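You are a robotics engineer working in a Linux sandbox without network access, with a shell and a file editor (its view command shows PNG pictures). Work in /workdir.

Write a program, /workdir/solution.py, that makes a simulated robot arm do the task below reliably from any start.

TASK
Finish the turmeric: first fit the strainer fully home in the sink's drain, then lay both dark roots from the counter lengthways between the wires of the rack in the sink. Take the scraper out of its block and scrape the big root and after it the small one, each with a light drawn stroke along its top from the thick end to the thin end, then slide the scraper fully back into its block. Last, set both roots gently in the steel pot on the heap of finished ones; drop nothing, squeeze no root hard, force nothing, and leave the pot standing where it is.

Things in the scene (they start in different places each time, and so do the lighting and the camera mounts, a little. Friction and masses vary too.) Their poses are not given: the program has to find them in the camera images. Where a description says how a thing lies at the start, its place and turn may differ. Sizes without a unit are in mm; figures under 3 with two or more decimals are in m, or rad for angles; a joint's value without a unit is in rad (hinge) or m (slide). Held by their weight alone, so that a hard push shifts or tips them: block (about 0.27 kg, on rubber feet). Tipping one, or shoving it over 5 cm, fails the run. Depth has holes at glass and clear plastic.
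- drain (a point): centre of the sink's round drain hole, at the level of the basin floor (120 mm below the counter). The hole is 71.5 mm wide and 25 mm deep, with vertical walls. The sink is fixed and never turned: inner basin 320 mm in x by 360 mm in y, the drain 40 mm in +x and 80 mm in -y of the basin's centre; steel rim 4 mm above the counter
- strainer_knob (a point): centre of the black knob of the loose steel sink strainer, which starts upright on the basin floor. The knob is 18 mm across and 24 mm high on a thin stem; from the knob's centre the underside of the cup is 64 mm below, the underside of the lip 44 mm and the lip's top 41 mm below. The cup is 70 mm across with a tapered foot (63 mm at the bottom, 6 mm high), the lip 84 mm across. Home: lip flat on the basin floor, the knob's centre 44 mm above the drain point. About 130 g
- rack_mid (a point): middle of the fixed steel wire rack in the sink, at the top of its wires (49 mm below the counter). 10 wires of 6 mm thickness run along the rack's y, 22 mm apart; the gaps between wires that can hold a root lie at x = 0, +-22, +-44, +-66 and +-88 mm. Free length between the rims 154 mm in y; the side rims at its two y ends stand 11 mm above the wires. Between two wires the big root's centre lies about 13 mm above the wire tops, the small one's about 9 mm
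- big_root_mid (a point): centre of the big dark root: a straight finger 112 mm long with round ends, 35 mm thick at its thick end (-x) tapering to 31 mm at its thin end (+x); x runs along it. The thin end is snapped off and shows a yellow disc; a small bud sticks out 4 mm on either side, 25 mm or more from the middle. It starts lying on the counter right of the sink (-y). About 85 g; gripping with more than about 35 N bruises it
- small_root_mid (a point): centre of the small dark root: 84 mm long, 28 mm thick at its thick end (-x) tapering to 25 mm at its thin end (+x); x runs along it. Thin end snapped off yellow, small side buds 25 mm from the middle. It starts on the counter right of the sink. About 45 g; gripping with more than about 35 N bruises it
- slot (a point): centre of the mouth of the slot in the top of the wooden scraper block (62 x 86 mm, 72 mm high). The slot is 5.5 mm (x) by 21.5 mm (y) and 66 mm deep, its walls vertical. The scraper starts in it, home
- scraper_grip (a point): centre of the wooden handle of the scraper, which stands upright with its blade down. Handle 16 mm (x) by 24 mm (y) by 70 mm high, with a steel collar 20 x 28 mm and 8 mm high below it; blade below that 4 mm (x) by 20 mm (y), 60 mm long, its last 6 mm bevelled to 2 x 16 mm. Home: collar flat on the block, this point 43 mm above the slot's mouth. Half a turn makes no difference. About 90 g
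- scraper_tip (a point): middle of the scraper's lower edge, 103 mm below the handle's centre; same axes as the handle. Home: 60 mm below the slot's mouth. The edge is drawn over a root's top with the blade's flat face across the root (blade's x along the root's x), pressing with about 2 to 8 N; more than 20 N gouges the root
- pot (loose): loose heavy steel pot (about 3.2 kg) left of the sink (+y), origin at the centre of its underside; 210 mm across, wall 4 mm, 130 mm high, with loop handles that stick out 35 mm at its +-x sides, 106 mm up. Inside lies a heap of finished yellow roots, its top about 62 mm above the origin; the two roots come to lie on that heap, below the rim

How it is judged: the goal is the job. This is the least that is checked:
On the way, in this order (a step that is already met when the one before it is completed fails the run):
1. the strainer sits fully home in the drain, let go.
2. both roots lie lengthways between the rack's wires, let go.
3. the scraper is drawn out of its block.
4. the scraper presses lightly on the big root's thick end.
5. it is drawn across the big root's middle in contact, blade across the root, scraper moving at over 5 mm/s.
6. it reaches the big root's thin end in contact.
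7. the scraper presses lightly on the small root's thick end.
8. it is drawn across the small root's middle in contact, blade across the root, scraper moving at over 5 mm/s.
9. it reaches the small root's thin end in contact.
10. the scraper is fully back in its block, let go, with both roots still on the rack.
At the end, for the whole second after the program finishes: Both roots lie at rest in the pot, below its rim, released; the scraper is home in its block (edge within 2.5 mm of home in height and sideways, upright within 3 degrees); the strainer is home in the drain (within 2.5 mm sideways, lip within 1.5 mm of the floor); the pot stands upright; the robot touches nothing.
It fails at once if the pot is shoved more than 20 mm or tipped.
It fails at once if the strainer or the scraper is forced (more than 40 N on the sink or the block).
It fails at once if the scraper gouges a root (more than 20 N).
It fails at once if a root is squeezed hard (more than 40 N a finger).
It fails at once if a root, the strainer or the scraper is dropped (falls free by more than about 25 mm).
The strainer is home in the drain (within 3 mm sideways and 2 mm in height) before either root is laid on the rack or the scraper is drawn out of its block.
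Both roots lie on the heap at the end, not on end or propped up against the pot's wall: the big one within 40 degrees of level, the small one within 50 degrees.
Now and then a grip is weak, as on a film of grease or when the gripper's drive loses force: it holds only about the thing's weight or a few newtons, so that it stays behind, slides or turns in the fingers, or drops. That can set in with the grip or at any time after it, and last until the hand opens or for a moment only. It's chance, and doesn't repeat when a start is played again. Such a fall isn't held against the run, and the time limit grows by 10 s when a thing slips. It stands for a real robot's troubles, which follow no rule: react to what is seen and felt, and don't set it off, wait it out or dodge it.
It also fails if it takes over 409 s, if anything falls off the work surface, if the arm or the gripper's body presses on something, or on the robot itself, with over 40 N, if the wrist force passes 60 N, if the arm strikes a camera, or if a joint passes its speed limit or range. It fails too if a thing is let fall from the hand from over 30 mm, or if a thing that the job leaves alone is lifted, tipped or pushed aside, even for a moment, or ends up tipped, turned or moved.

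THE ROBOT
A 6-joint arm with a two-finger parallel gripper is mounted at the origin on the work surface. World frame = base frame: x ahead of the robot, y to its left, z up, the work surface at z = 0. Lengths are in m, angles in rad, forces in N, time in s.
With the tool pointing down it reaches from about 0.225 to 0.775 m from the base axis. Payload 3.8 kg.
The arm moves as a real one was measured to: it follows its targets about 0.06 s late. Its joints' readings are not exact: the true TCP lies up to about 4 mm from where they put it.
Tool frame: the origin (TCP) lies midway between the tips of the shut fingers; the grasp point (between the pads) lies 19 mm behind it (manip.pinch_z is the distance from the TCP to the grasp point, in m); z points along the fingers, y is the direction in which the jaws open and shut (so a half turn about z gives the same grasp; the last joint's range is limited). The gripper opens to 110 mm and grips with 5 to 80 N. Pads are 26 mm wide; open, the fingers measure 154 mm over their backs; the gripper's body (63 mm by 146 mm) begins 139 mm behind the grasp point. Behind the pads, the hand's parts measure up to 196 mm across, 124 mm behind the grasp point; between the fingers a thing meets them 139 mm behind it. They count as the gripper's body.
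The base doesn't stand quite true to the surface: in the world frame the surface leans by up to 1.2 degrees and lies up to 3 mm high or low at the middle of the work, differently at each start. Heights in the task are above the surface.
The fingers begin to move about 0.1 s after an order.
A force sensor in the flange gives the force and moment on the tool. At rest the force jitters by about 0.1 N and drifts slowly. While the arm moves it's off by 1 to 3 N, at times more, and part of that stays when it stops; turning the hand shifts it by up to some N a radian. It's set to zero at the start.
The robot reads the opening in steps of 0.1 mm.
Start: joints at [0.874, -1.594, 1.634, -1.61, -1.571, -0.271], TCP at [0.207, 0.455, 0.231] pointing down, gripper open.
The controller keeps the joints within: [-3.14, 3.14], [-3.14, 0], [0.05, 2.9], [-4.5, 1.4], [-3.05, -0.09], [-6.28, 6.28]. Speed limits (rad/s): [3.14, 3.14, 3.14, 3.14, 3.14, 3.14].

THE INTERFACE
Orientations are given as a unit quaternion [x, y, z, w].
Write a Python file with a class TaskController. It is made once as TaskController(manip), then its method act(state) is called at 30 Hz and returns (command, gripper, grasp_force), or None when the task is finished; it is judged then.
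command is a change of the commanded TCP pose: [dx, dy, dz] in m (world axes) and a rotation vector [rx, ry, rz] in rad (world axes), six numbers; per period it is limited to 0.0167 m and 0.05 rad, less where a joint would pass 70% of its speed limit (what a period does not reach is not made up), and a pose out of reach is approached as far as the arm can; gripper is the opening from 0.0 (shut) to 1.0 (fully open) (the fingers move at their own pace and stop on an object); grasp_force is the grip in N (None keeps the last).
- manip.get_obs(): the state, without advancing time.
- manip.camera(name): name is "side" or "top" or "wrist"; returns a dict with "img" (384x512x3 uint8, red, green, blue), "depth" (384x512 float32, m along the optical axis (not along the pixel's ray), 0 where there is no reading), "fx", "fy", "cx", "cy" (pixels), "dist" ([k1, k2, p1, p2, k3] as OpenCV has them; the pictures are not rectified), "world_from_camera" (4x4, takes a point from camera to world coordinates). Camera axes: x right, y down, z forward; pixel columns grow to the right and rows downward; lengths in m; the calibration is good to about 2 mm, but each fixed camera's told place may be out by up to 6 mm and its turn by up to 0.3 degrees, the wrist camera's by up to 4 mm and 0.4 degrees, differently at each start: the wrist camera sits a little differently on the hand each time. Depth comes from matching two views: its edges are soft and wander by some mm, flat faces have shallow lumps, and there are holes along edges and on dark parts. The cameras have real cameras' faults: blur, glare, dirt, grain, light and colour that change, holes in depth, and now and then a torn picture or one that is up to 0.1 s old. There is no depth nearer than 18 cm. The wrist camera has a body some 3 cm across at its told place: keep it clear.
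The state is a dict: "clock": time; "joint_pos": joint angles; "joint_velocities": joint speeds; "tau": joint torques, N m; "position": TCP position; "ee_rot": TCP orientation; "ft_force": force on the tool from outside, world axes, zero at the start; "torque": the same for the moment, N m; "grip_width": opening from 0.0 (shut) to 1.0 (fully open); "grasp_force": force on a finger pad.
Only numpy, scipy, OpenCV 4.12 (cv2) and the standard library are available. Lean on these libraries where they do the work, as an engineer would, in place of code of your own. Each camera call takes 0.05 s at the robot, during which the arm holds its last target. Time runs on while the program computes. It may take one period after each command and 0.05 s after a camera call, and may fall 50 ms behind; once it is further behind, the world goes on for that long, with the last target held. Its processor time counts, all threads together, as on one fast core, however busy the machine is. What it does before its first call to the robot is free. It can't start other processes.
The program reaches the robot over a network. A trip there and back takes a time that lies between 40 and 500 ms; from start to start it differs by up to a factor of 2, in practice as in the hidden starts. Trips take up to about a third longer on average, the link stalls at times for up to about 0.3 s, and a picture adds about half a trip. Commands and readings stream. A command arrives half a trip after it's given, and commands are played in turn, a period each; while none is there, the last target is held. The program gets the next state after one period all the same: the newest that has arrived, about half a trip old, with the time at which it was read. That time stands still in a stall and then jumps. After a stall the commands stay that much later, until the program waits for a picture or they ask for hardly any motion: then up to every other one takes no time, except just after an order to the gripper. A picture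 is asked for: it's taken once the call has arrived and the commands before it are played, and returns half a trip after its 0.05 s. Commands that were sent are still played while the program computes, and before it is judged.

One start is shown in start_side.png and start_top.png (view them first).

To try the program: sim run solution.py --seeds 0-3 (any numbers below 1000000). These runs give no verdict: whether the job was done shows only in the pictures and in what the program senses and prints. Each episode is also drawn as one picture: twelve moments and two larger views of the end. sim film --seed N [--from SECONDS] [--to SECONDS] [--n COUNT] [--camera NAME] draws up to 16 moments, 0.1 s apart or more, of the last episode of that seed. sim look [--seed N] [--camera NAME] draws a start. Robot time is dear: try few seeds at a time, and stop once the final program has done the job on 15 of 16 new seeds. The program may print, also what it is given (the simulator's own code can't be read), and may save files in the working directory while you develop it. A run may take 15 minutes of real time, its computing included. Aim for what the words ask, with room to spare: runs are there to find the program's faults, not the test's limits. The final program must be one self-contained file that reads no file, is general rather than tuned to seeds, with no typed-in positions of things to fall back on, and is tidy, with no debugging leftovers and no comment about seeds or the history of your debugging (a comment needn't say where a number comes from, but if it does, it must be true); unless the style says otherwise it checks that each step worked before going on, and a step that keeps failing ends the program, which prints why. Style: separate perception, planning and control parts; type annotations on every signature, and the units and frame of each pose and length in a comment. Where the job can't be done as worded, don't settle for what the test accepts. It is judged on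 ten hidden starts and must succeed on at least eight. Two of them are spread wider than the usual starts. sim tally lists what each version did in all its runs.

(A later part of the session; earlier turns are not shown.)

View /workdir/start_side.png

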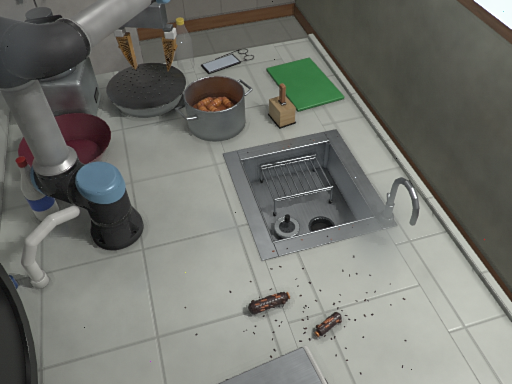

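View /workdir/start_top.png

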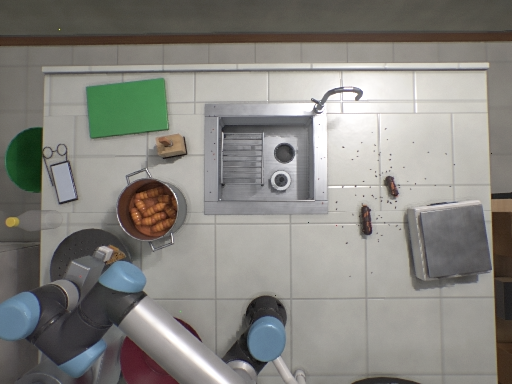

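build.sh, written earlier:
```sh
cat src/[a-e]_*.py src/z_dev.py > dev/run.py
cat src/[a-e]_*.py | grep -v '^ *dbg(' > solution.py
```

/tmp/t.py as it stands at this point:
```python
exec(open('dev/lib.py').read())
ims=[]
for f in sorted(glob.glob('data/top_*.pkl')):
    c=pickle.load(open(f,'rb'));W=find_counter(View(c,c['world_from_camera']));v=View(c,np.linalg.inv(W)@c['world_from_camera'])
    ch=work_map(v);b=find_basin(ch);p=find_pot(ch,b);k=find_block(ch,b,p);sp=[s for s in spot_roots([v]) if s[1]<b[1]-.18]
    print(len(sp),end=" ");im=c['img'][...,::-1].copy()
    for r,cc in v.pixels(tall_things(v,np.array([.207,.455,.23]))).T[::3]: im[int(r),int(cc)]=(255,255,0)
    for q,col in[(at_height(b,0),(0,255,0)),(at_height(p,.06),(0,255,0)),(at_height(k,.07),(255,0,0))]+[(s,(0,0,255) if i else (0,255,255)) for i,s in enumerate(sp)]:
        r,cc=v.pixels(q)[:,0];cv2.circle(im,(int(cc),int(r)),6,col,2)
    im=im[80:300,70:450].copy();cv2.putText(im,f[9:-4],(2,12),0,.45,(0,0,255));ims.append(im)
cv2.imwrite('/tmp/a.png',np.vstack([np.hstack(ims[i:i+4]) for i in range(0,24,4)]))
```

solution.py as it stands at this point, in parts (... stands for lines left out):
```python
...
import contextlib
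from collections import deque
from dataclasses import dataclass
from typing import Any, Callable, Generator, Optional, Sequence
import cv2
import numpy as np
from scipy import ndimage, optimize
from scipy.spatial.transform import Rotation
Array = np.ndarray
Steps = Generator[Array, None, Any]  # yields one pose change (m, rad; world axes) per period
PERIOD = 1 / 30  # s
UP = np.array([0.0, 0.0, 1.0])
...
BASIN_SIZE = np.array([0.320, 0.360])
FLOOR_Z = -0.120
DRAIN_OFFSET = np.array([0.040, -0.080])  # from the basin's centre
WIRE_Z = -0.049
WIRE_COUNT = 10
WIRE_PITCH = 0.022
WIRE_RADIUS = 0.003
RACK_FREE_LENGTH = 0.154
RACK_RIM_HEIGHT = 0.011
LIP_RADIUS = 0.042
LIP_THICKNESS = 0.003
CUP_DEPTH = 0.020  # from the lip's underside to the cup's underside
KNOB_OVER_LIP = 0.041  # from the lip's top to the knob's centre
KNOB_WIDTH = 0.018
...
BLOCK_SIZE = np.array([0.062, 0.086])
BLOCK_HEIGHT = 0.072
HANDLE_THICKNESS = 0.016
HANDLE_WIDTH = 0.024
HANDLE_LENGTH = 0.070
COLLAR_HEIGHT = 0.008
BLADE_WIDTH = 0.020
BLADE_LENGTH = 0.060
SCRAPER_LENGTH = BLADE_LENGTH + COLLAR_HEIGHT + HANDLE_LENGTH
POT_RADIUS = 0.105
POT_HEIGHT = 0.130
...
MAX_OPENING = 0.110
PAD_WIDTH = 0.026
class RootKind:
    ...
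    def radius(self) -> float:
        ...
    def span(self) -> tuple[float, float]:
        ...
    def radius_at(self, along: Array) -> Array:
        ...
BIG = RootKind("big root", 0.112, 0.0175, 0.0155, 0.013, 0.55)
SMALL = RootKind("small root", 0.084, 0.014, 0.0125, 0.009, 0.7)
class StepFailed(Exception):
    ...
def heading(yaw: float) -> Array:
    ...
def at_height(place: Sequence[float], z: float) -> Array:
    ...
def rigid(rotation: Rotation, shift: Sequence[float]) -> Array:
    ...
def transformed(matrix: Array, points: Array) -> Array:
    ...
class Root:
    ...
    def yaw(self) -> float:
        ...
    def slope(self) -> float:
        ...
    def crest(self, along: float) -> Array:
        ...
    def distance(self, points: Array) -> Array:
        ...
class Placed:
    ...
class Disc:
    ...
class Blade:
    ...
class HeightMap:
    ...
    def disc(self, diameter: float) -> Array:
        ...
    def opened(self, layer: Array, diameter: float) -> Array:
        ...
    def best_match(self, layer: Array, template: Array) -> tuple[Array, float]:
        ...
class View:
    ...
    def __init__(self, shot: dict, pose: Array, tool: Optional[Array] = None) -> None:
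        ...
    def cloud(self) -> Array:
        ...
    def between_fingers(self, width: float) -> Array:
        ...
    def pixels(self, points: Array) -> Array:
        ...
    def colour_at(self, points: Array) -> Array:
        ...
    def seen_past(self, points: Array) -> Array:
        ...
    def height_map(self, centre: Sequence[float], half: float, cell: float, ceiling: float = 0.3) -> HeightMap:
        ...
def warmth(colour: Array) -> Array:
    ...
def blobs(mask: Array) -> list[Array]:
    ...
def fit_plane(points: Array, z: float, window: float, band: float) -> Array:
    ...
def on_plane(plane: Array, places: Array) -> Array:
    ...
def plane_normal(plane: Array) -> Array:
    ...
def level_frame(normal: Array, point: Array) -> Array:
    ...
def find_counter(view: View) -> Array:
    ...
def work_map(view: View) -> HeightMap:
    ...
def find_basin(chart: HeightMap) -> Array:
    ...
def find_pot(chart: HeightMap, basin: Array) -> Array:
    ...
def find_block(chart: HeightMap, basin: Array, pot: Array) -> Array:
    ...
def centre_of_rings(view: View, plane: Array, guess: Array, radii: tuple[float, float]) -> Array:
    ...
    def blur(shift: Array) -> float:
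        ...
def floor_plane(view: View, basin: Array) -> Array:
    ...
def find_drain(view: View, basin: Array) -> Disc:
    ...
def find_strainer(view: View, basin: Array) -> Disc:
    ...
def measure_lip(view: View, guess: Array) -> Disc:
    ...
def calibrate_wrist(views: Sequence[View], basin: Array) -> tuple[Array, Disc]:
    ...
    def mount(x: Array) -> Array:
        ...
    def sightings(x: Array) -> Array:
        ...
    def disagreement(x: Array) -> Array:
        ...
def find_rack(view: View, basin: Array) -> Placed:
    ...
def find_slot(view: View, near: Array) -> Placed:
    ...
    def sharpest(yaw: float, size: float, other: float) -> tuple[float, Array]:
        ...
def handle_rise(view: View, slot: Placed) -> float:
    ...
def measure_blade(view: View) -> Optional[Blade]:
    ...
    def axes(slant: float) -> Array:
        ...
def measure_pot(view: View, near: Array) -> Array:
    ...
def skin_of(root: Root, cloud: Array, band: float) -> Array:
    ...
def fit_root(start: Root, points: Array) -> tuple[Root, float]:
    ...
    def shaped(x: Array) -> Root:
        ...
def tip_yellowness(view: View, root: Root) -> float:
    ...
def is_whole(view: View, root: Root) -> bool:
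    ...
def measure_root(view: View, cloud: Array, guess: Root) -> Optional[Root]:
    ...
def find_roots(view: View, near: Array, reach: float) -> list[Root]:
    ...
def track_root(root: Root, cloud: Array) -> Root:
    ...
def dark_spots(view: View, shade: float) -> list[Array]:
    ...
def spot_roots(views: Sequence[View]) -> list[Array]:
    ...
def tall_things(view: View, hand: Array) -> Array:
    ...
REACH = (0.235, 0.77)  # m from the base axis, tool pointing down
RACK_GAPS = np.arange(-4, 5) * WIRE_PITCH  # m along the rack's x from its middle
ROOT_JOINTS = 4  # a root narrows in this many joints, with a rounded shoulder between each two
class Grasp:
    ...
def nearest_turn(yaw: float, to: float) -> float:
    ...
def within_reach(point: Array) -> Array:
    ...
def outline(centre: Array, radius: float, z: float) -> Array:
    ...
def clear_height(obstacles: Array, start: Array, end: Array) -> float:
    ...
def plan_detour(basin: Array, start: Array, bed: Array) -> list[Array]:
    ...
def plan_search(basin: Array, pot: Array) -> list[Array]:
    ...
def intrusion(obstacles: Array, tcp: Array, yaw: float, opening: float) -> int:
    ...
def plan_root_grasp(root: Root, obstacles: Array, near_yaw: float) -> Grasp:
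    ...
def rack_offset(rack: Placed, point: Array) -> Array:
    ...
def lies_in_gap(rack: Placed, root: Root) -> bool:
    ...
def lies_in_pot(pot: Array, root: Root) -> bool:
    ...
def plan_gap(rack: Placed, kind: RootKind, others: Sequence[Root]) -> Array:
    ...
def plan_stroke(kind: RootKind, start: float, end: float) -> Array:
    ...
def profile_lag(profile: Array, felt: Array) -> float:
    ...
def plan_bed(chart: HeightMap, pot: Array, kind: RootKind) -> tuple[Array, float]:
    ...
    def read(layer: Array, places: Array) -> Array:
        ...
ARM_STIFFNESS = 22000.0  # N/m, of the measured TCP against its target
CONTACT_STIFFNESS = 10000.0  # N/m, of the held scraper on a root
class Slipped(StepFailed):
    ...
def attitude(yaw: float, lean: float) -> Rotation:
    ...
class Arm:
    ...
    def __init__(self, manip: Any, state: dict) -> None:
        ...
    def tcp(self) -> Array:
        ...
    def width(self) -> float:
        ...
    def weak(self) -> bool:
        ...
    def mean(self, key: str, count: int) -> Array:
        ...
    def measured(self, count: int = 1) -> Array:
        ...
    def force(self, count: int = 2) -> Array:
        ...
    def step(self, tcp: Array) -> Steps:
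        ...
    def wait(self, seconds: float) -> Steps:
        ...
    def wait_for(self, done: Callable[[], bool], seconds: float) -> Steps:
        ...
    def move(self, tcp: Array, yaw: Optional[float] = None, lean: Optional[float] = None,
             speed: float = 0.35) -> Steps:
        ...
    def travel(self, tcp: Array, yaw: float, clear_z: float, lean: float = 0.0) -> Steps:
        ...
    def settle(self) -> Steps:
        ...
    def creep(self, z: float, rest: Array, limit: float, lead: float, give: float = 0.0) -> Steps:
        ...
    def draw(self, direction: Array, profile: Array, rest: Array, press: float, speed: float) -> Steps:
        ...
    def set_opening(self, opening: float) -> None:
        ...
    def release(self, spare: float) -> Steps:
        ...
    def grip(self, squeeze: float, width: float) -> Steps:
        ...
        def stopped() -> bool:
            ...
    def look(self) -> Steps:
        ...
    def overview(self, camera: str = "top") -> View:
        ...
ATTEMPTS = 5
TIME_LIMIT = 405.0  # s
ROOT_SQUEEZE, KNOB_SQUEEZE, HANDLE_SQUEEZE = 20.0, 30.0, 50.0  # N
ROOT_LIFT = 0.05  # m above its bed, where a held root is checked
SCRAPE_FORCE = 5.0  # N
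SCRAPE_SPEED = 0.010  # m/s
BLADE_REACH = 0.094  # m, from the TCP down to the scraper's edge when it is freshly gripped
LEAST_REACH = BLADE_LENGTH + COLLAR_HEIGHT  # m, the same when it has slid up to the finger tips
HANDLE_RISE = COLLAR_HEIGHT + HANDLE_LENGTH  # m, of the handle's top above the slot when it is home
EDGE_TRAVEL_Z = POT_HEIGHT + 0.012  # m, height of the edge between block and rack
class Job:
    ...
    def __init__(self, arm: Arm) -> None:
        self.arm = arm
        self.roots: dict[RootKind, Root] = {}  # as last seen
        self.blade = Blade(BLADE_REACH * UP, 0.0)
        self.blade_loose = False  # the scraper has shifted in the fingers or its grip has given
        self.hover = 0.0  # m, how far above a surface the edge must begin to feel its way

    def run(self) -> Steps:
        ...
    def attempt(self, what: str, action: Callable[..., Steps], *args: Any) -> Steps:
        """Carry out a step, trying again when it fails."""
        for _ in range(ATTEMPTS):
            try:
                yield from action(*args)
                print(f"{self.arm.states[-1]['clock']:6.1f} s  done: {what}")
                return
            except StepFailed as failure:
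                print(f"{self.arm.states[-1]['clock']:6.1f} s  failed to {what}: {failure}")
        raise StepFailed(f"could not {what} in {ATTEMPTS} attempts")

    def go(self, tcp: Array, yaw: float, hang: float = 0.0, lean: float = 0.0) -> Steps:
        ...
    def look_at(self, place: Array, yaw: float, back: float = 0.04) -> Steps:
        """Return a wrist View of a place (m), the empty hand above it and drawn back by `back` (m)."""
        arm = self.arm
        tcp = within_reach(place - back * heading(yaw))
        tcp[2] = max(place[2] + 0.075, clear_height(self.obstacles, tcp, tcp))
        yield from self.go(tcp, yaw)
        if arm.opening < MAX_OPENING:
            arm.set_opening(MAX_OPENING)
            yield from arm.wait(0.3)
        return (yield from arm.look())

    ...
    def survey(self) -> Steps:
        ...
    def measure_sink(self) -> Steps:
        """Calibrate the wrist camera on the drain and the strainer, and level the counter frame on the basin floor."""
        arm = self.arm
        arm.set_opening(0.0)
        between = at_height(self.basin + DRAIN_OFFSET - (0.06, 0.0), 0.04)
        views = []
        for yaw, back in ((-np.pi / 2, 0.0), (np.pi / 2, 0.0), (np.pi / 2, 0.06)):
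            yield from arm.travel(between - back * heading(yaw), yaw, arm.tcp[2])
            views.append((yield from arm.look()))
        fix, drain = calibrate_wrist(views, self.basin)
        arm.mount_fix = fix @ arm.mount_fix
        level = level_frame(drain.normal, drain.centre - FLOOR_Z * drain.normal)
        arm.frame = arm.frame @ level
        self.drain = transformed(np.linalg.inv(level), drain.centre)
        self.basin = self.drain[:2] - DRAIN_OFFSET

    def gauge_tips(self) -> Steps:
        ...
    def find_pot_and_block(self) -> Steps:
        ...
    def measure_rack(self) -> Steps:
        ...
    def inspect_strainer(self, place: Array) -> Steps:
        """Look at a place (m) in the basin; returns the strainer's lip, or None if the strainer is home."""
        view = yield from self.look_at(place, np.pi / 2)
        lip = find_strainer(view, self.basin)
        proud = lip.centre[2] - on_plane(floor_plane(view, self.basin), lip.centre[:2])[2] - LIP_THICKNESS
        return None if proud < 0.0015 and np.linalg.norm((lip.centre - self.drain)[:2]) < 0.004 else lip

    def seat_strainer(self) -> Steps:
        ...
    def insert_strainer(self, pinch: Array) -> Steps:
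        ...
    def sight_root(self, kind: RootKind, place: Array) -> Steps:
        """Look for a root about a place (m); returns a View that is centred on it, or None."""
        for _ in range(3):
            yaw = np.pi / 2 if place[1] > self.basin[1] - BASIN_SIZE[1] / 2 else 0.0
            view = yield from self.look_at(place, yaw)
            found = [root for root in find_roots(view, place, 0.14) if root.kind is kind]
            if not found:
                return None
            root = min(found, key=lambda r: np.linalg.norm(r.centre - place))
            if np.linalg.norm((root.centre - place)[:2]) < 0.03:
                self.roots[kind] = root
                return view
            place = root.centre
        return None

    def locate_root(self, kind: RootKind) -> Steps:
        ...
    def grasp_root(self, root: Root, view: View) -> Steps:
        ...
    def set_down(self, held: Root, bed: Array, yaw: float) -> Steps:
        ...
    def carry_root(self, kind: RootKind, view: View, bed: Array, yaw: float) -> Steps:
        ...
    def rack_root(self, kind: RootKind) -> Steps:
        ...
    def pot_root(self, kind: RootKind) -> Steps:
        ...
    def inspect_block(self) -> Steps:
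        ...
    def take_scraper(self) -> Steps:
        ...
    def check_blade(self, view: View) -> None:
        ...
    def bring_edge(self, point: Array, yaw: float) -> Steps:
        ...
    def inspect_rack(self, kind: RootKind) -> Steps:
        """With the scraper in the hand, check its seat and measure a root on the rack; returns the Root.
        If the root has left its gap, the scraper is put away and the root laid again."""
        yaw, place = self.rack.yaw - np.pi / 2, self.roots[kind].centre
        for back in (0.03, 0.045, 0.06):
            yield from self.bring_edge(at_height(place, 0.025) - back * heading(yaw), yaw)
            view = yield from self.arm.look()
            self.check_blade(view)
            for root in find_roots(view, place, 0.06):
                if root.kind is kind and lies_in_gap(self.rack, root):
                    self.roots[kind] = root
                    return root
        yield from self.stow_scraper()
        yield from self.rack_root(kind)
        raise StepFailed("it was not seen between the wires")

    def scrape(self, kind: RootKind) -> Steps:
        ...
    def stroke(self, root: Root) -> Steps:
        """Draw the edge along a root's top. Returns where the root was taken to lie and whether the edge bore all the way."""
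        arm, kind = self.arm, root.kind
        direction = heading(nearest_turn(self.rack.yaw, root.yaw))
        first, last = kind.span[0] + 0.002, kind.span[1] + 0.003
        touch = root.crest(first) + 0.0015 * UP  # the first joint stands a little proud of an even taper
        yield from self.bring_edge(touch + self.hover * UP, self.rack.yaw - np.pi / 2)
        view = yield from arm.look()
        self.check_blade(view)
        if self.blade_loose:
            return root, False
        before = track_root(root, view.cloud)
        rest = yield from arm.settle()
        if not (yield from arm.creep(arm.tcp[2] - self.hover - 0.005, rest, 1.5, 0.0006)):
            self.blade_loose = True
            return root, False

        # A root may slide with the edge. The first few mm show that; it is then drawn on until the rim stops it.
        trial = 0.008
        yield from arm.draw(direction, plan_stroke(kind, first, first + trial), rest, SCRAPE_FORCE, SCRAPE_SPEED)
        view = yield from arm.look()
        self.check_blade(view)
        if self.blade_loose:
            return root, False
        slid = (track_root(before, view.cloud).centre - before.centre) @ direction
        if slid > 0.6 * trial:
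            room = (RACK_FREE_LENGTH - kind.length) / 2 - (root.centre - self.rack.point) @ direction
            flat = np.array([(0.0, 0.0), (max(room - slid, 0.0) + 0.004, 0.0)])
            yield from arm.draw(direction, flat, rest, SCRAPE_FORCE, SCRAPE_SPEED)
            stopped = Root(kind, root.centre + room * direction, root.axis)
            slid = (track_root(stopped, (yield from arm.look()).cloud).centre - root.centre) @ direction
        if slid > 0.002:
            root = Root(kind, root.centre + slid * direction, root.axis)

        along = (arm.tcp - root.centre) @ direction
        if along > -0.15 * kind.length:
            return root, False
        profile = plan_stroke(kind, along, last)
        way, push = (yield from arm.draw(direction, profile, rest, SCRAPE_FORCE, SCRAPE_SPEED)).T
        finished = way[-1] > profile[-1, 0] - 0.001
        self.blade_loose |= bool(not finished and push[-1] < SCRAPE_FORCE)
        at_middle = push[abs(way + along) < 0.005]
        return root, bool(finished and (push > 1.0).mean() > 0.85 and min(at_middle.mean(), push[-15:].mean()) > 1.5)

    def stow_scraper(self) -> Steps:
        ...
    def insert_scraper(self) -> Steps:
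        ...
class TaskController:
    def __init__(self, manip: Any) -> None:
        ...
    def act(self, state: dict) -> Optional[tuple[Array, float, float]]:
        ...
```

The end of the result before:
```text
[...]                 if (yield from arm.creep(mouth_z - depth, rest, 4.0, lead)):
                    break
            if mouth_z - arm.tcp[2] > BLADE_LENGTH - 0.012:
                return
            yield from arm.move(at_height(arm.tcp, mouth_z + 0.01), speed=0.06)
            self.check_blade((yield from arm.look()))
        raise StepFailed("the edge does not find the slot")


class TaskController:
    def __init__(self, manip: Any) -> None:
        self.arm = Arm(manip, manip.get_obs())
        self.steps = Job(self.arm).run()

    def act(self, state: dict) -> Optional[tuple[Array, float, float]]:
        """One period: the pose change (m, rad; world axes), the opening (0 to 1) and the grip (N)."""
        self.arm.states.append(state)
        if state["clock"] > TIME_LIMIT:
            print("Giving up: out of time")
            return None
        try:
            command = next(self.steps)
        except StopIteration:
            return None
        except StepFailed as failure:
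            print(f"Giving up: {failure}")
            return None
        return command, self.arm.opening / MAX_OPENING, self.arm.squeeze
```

```bash
cd /workdir; cat > /tmp/e.py <<'EOF'
exec(open('dev/ed.py').read())
sub(E,'''        self.roots: dict''','''        self.nudge = np.zeros(3)  # m, shift of the viewpoints when a step is tried again
        self.roots: dict''')
sub(E,'''        for _ in range(ATTEMPTS):
            try:''','''        for tries in range(ATTEMPTS):
            self.nudge = 0.01 * min(tries, 2) * (heading(2.4 * tries) + UP)
            try:''')
sub(E,'''        tcp = within_reach(place - back * heading(yaw))
        tcp[2] = max(place[2] + 0.075,''','''        tcp = within_reach(place - back * heading(yaw) + self.nudge)
        tcp[2] = max(tcp[2] + 0.075,''')
between(E,'        between = at_height(','        fix, drain =','''        drain_place = self.basin + DRAIN_OFFSET
        yield from arm.travel(at_height(drain_place + (-0.06, 0.06), 0.05) + self.nudge, -np.pi / 2, arm.tcp[2])
        views = [(yield from arm.look())]
        apart = drain_place - find_strainer(views[0], self.basin).centre[:2]
        if np.linalg.norm(apart) < LIP_RADIUS:
            raise StepFailed("the strainer is not to be seen")
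        across = nearest_turn(np.arctan2(apart[1], apart[0]) + np.pi / 2, np.pi / 2)
        for yaw in (across - np.pi, across):
            yield from arm.move(at_height(drain_place - apart / 2, 0.04) + self.nudge, yaw)
            views.append((yield from arm.look()))
''')
sub(E,'''        return None if proud <''','''        if proud < -0.002:
            raise StepFailed("the strainer is not to be seen")
        return None if proud <''')
sub(E,'''if root.kind is kind]
''','''if root.kind is kind
                     and (root.centre[2] < 0.045 or np.linalg.norm(root.centre[:2] - self.pot) < POT_RADIUS - 0.01)]
''')
sub(E,'''        """Look for a root about a place (m); returns a View that is centred on it, or None."""''','''        """Look for a root about a place (m); returns a View that is centred on it, or None.
        Outside the pot, shapes high above the counter belong to other things."""''')
sub(E,'''        """Draw the edge along a root's top. Returns where the root was taken to lie and whether the edge bore all the way."""''','''        """Draw the edge along a root's top. Returns the Root as it lay then, and whether the edge bore all the way."""''')
sub(E,'''        trial = 0.008
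''','''        trial = 0.008  # m
''')
EOF
python3 /tmp/e.py; sh build.sh; awk 'length>121' solution.py; grep -n 'dbg\|seed' solution.py; sed -n '/^# Control/,/^# The job/p' solution.py | tail -75; sim run solution.py --seeds 1000
```

```text
    beside = [at_height(basin + offset, BIG.radius) for offset in ((0, -0.33), (-0.17, -0.33), (-0.2, -0.48), (-0.03, -0.48))]
                target[:2] += 0.25 * (measured[:2] + give * push[:2] - target[:2])
                target[:2] = np.clip(target[:2], start[:2] - 0.004, start[:2] + 0.004)
            yield from self.step(target)
        raise StepFailed("the arm does not follow its target")

    def draw(self, direction: Array, profile: Array, rest: Array, press: float, speed: float) -> Steps:
        """From light contact, draw the tool in a level direction at a speed (m/s) over an expected profile
        (rows of way and rise, m), correcting its height so as to press with `press` over `rest` (N).
        Returns rows of (way in m, force in N); they end early if the grip gives or the surface is not as expected."""
        start, length = self.tcp, profile[-1, 0]
        drawn = pace = lift = lag = 0.0
        record, felt = [], []
        for tick in range(round((length / speed + 4.0) / PERIOD)):
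            push, measured = self.force(3)[2] - rest[2], self.measured(3) - start
            reached, surface = measured @ direction, measured[2] + (push - press) / CONTACT_STIFFNESS
            record.append((reached, push))
            if reached > length - 0.0005 or self.weak or abs(lift) > 0.0025 or push > 2.5 * press:
                break
            if push > 1.0 and reached > 0.001:
                felt.append((reached, surface))
            if len(felt) > 20:
                lag += np.clip(profile_lag(profile, np.array(felt)) - lag, -0.0001, 0.0001)
            wanted = surface - np.interp(reached - lag, *profile.T) - press / ARM_STIFFNESS
            lift += np.clip(0.15 * (wanted - lift), -0.00005, 0.0003)
            if pace or push > 0.6 * press or tick * PERIOD > 1.5:
                pace = min(speed, pace + 0.1 * speed)
            drawn = min(length, drawn + pace * PERIOD)
            yield from self.step(start + drawn * direction + (np.interp(drawn - lag, *profile.T) + lift) * UP)
        return np.array(record)

    def set_opening(self, opening: float) -> None:
        """Order an opening in m; whatever was held is let go."""
        self.opening, self.held_width = min(opening, MAX_OPENING), None

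    def release(self, spare: float) -> Steps:
        """Open the fingers by this much (m) and wait until they have."""
        self.set_opening(self.width + spare)
        yield from self.wait_for(lambda: self.width > self.opening - 0.003, 2.0)

    def grip(self, squeeze: float, width: float) -> Steps:
        """Shut the fingers with a force (N) on a thing of about this width (m)."""
        before = self.opening
        self.opening, self.squeeze = 0.0, squeeze

        def stopped() -> bool:
            recent = [s for s in self.states if s["clock"] > self.states[-1]["clock"] - 0.2]
            return (self.width < before - 0.003 and recent[-1]["clock"] - recent[0]["clock"] > 0.12
                    and np.ptp([s["grip_width"] for s in recent]) * MAX_OPENING < 0.00025)

        yield from self.wait(0.3)
        yield from self.wait_for(stopped, 3.0)
        if abs(self.width - width) > 0.008 or self.weak:
            fault = f"the fingers shut to {self.width * 1000:.0f} mm with {self.states[-1]['grasp_force']:.0f} N"
            yield from self.release(before - self.width)
            raise StepFailed(fault)
        self.held_width = self.width

    def look(self) -> Steps:
        """Let the arm come to rest; returns the wrist camera's View."""
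        yield from self.wait(0.3)
        shot = self.manip.camera("wrist")
        reached = shot["world_from_camera"] @ np.linalg.inv(self.told_mount)
        if np.linalg.norm((reached - self.sent)[:3, 3]) > 0.003:  # the controller cut a command short
            self.sent = reached
        tool = np.linalg.inv(self.frame) @ reached
        return View(shot, tool @ self.mount_fix @ self.told_mount, tool)

    def overview(self, camera: str = "top") -> View:
        """A fixed camera's View."""
        shot = self.manip.camera(camera)
        return View(shot, np.linalg.inv(self.frame) @ shot["world_from_camera"])


# ======================================================================================
# The job
seed 1000: ran (219.7 s, 3.4 s of it while the program computed)
  peaks (forces smoothed over 0.04 s; joint_speed as a share of its limit): {'wrist_N': 7.85, 'joint_speed': 0.61}
  printed:
       0.4 s  done: survey the counter
      13.8 s  done: measure the sink
      24.6 s  done: gauge the finger tips
      24.7 s  done: find the pot and the block
      45.4 s  done: seat the strainer
      47.0 s  done: measure the rack
      69.0 s  done: lay the big root on the rack
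      89.0 s  done: lay the small root on the rack
      90.7 s  done: see that the big root is still on the rack
     122.4 s  done: scrape the big root
     141.8 s  done: scrape the small root
     169.3 s  done: put the scraper back
     191.6 s  done: set the big root in the pot
     213.9 s  done: set the small root in the pot
     217.0 s  done: see that the big root still lies on the heap
seed 1000 drawn, picture: /workdir/pics/film_53_1000.png
1 run
```

```bash
cd /workdir; cat > /tmp/e.py <<'EOF'
exec(open('dev/ed.py').read())
sub(C,'BIG.radius) for offset in ((0','BIG.radius)\n              for offset in ((0')
EOF
python3 /tmp/e.py; sh build.sh; md5sum solution.py; sim run solution.py --seeds 2000-2007 > /tmp/f1.txt; grep -v 'printed' /tmp/f1.txt | awk '!/done:/ || /still lies/'
```

```text
417d6cd6f8d3f15e08497147d2c247da  solution.py
seed 2000: ran (235.37 s, 3.4 s of it while the program computed)
  peaks (forces smoothed over 0.04 s; joint_speed as a share of its limit): {'wrist_N': 8.37, 'joint_speed': 0.45}
     232.4 s  done: see that the big root still lies on the heap
seed 2001: ran (266.67 s, 3.52 s of it while the program computed)
  peaks (forces smoothed over 0.04 s; joint_speed as a share of its limit): {'wrist_N': 8.69, 'joint_speed': 0.54}
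     199.7 s  failed to set the big root in the pot: the grip was weak
     211.5 s  failed to set the big root in the pot: the fingers shut to 33 mm with 2 N
     263.8 s  done: see that the big root still lies on the heap
seed 2002: ran (234.01 s, 3.06 s of it while the program computed)
  peaks (forces smoothed over 0.04 s; joint_speed as a share of its limit): {'wrist_N': 7.59, 'joint_speed': 0.57}
     231.1 s  done: see that the big root still lies on the heap
seed 2003: ran (243.61 s, 3.17 s of it while the program computed)
  peaks (forces smoothed over 0.04 s; joint_speed as a share of its limit): {'wrist_N': 7.95, 'joint_speed': 0.43}
     240.6 s  done: see that the big root still lies on the heap
seed 2004: ran (234.58 s, 3.62 s of it while the program computed)
  peaks (forces smoothed over 0.04 s; joint_speed as a share of its limit): {'wrist_N': 8.68, 'joint_speed': 0.53}
     102.4 s  failed to scrape the big root: the scraper is not held firmly
     231.8 s  done: see that the big root still lies on the heap
seed 2005: ran (245.17 s, 3.32 s of it while the program computed)
  peaks (forces smoothed over 0.04 s; joint_speed as a share of its limit): {'wrist_N': 8.35, 'joint_speed': 0.48}
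     111.9 s  failed to scrape the big root: the scraper is not held firmly
     242.2 s  done: see that the big root still lies on the heap
seed 2006: ran (214.0 s, 3.54 s of it while the program computed)
  peaks (forces smoothed over 0.04 s; joint_speed as a share of its limit): {'wrist_N': 8.04, 'joint_speed': 0.54}
     211.4 s  done: see that the big root still lies on the heap
seed 2007: ran (228.67 s, 3.56 s of it while the program computed)
  peaks (forces smoothed over 0.04 s; joint_speed as a share of its limit): {'wrist_N': 7.32, 'joint_speed': 0.46}
     225.9 s  done: see that the big root still lies on the heap
seed 2000 drawn, picture: /workdir/pics/film_61_2000.png
seed 2001 drawn, picture: /workdir/pics/film_61_2001.png
seed 2002 drawn, picture: /workdir/pics/film_61_2002.png
seed 2003 drawn, picture: /workdir/pics/film_61_2003.png
seed 2004 drawn, picture: /workdir/pics/film_61_2004.png
seed 2005 drawn, picture: /workdir/pics/film_61_2005.png
seed 2006 drawn, picture: /workdir/pics/film_61_2006.png
seed 2007 drawn, picture: /workdir/pics/film_61_2007.png
8 run
```

```bash
cd /workdir; sim run solution.py --seeds 2008-2015 > /tmp/f2.txt; grep -v 'printed\|drawn' /tmp/f2.txt | awk '!/done:/ || /still lies/'; python3 -c "
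import cv2,glob,numpy as np
fs=sorted(glob.glob('pics/film_*_20[01]?.png'),key=lambda f:f[-8:]);T=[]
for f in fs:
    im=cv2.imread(f)[675:];t=np.hstack([cv2.resize(im[:330,130:530],(267,220)),im[60:280,680:1080]]);cv2.putText(t,f[-8:-4],(272,16),0,.6,(0,0,255),2);T.append(t)
T+=[T[0]*0]*(18-len(T))
cv2.imwrite('/tmp/a.png',np.vstack([np.hstack(T[i:i+3]) for i in range(0,18,3)]))"
```

View /tmp/a.png

```text
seed 2008: ran (216.6 s, 3.38 s of it while the program computed)
  peaks (forces smoothed over 0.04 s; joint_speed as a share of its limit): {'wrist_N': 8.02, 'joint_speed': 0.53}
     214.0 s  done: see that the big root still lies on the heap
seed 2009: ran (215.14 s, 3.35 s of it while the program computed)
  peaks (forces smoothed over 0.04 s; joint_speed as a share of its limit): {'wrist_N': 7.61, 'joint_speed': 0.56}
     212.4 s  done: see that the big root still lies on the heap
seed 2010: ran (232.36 s, 4.01 s of it while the program computed)
  peaks (forces smoothed over 0.04 s; joint_speed as a share of its limit): {'wrist_N': 8.12, 'joint_speed': 0.53}
     229.4 s  done: see that the big root still lies on the heap
seed 2011: ran (231.85 s, 3.02 s of it while the program computed)
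  peaks (forces smoothed over 0.04 s; joint_speed as a share of its limit): {'wrist_N': 8.65, 'joint_speed': 0.49}
     229.1 s  done: see that the big root still lies on the heap
seed 2012: ran (232.71 s, 3.26 s of it while the program computed)
  peaks (forces smoothed over 0.04 s; joint_speed as a share of its limit): {'wrist_N': 8.16, 'joint_speed': 0.54}
     229.9 s  done: see that the big root still lies on the heap
seed 2013: ran (223.67 s, 3.36 s of it while the program computed)
  peaks (forces smoothed over 0.04 s; joint_speed as a share of its limit): {'wrist_N': 8.32, 'joint_speed': 0.45}
     220.9 s  done: see that the big root still lies on the heap
seed 2014: ran (227.2 s, 3.25 s of it while the program computed)
  peaks (forces smoothed over 0.04 s; joint_speed as a share of its limit): {'wrist_N': 8.47, 'joint_speed': 0.49}
     224.3 s  done: see that the big root still lies on the heap
seed 2015: ran (214.46 s, 3.8 s of it while the program computed)
  peaks (forces smoothed over 0.04 s; joint_speed as a share of its limit): {'wrist_N': 7.37, 'joint_speed': 0.48}
      50.0 s  failed to lay the big root on the rack: the fingers shut to 31 mm with 10 N
     211.6 s  done: see that the big root still lies on the heap
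8 run
```

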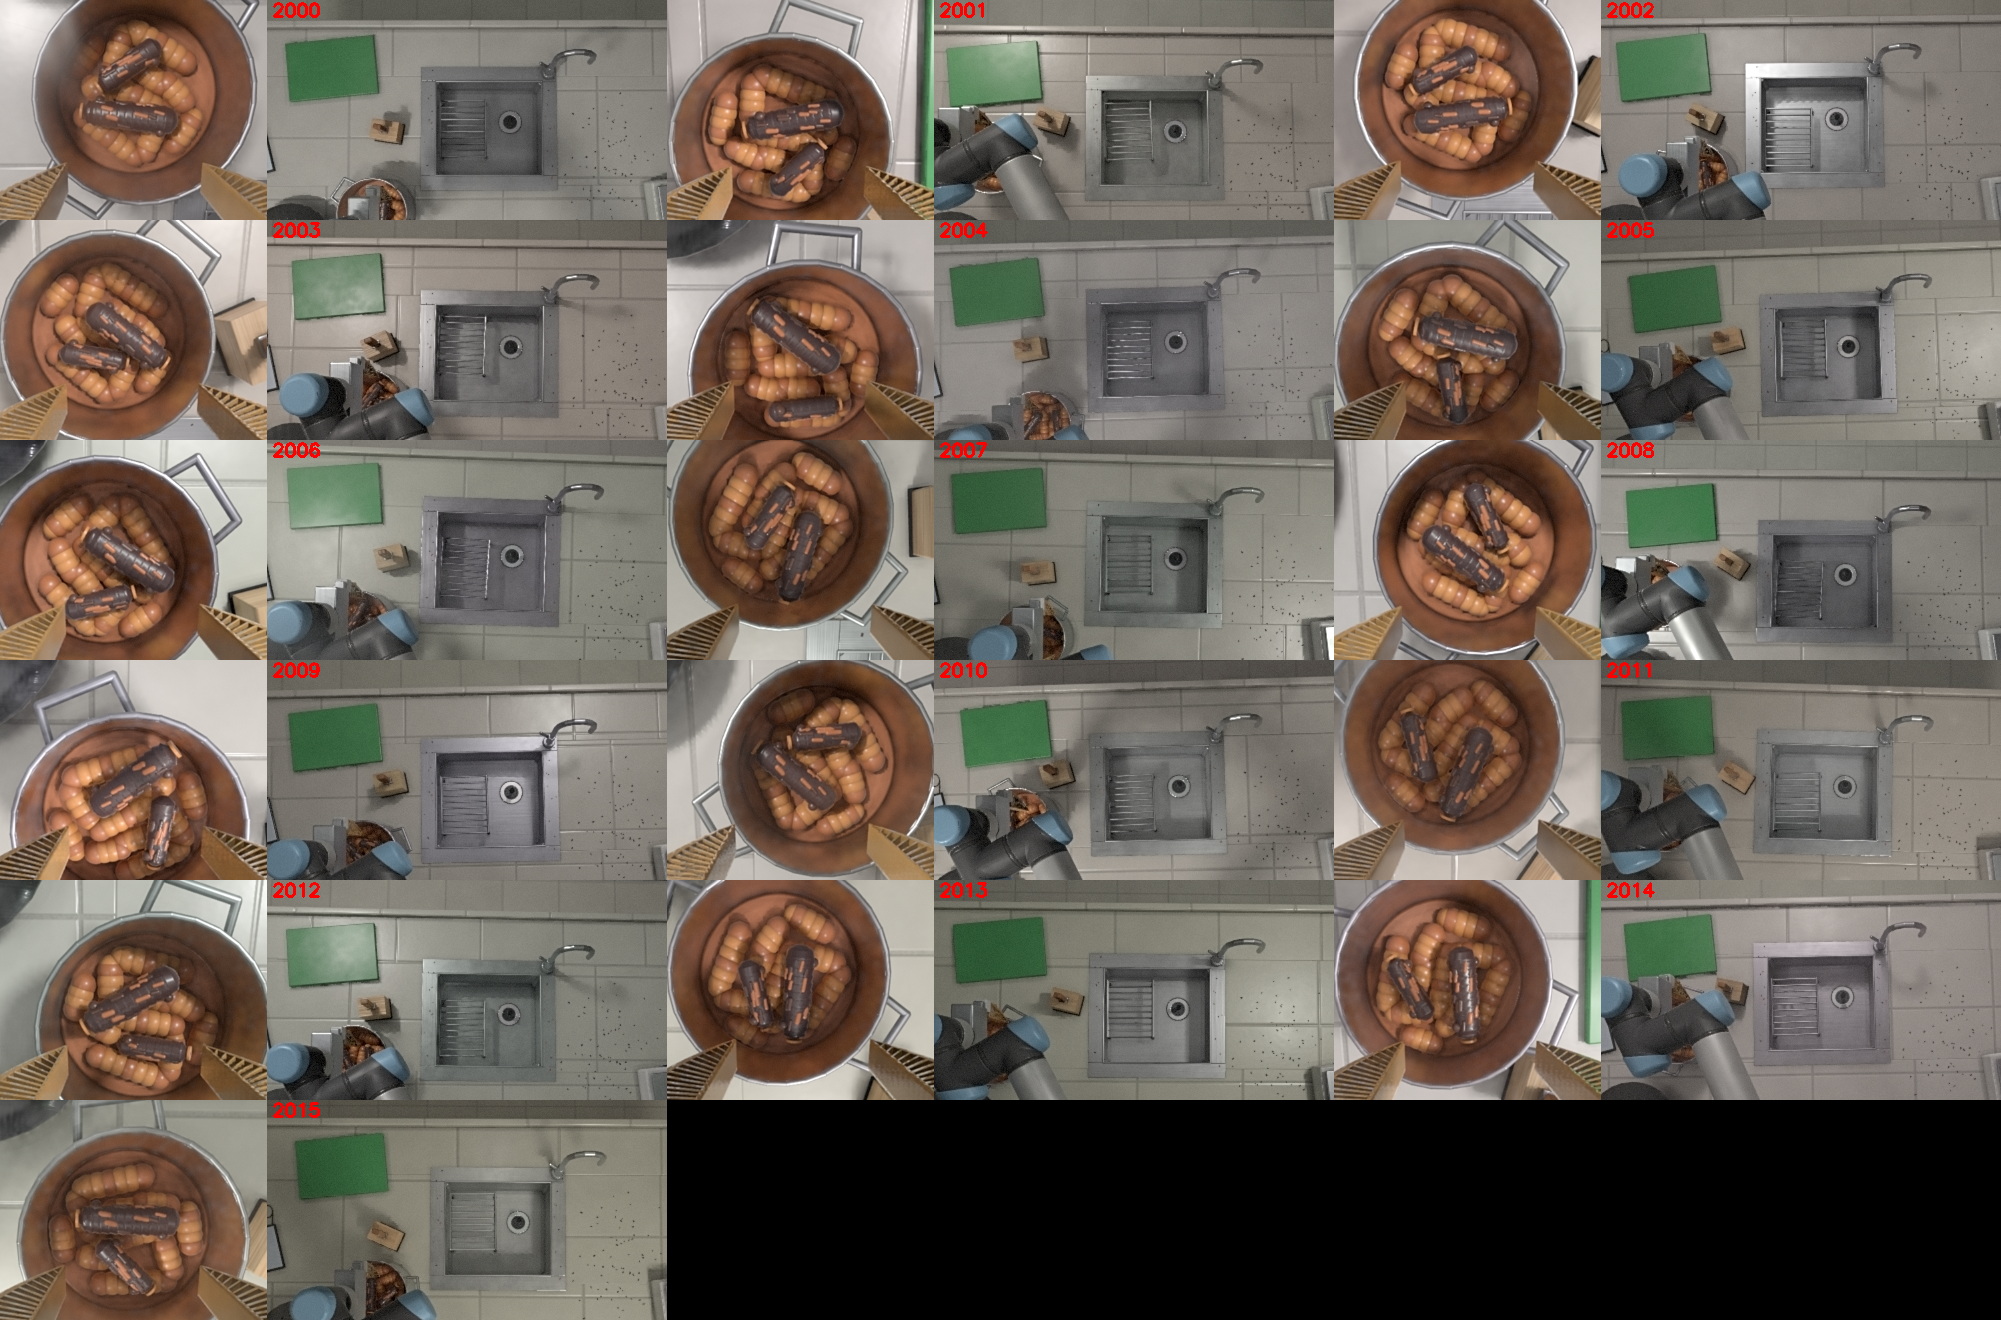

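```bash
cd /workdir; grep -A19 '^seed 2004: ' /tmp/f1.txt | tail -4; sim film --seed 2004 --from 224.3 --to 227.6 --n 12 --camera wrist; cp $(ls -t pics/part_*2004.png | head -1) /tmp/a.png; md5sum solution.py; wc -l solution.py; grep -n 'open(\|pickle\|dbg' solution.py; sim tally | tail -8; rm -rf data
```

View /tmp/a.png

```text
     205.0 s  done: set the big root in the pot
     228.4 s  done: set the small root in the pot
     231.8 s  done: see that the big root still lies on the heap
seed 2005: ran (245.17 s, 3.32 s of it while the program computed)
picture: /workdir/pics/part_1_2004.png
417d6cd6f8d3f15e08497147d2c247da  solution.py
1562 solution.py
version 11, dev/run.py: 2 runs, on seeds 25,29; peak wrist force 8 N, highest fall 0 mm, largest shift of a thing to be left alone 0 mm
version 12, dev/runA.py: 1 runs, on seeds 10; peak wrist force 7 N, highest fall 122 mm, largest shift of a thing to be left alone 0 mm
version 13, dev/runB.py: 1 runs, on seeds 28; peak wrist force 8 N, highest fall 2 mm, largest shift of a thing to be left alone 0 mm
version 14, dev/runC.py: 1 runs, on seeds 28; peak wrist force 7 N, highest fall 0 mm, largest shift of a thing to be left alone 0 mm
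version 15, dev/runA.py: 1 runs, on seeds 13; peak wrist force 8 N, highest fall 141 mm, largest shift of a thing to be left alone 0 mm
version 16, dev/runB.py: 1 runs, on seeds 14; peak wrist force 8 N, highest fall 0 mm, largest shift of a thing to be left alone 0 mm
version 17, solution.py: 1 runs, on seeds 1000; peak wrist force 8 N, highest fall 0 mm, largest shift of a thing to be left alone 0 mm
version 18, solution.py as it stands: 16 runs, on seeds 2000-2015; peak wrist force 9 N, highest fall 1 mm, largest shift of a thing to be left alone 0 mm
```

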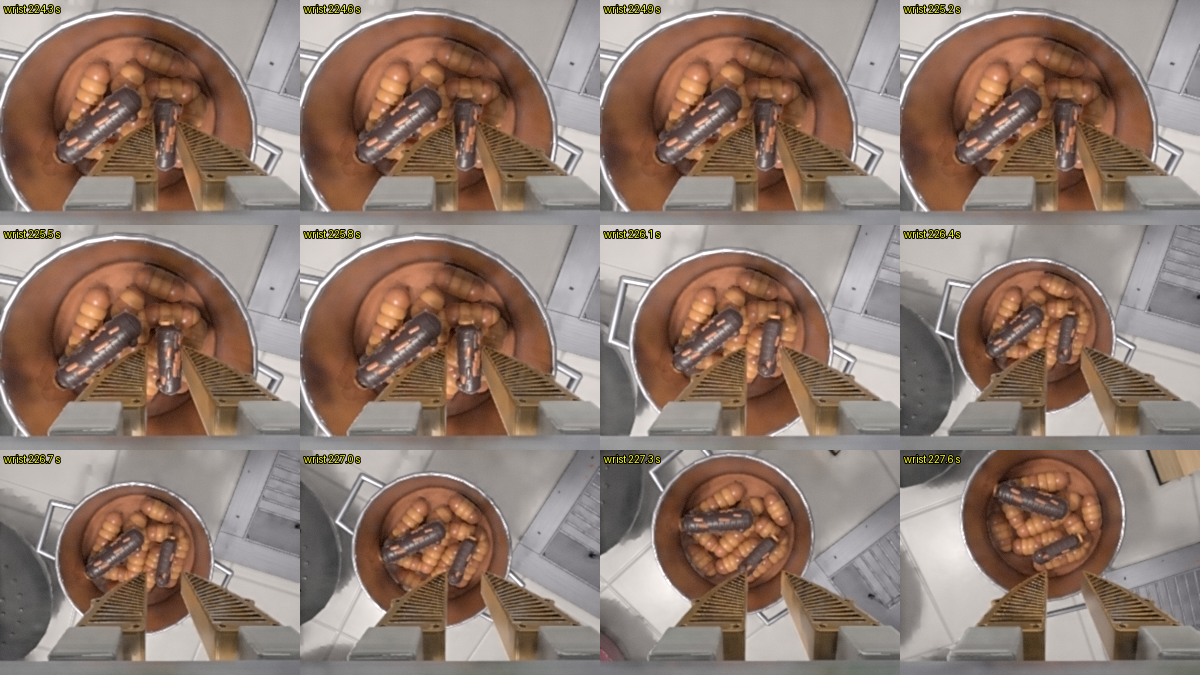

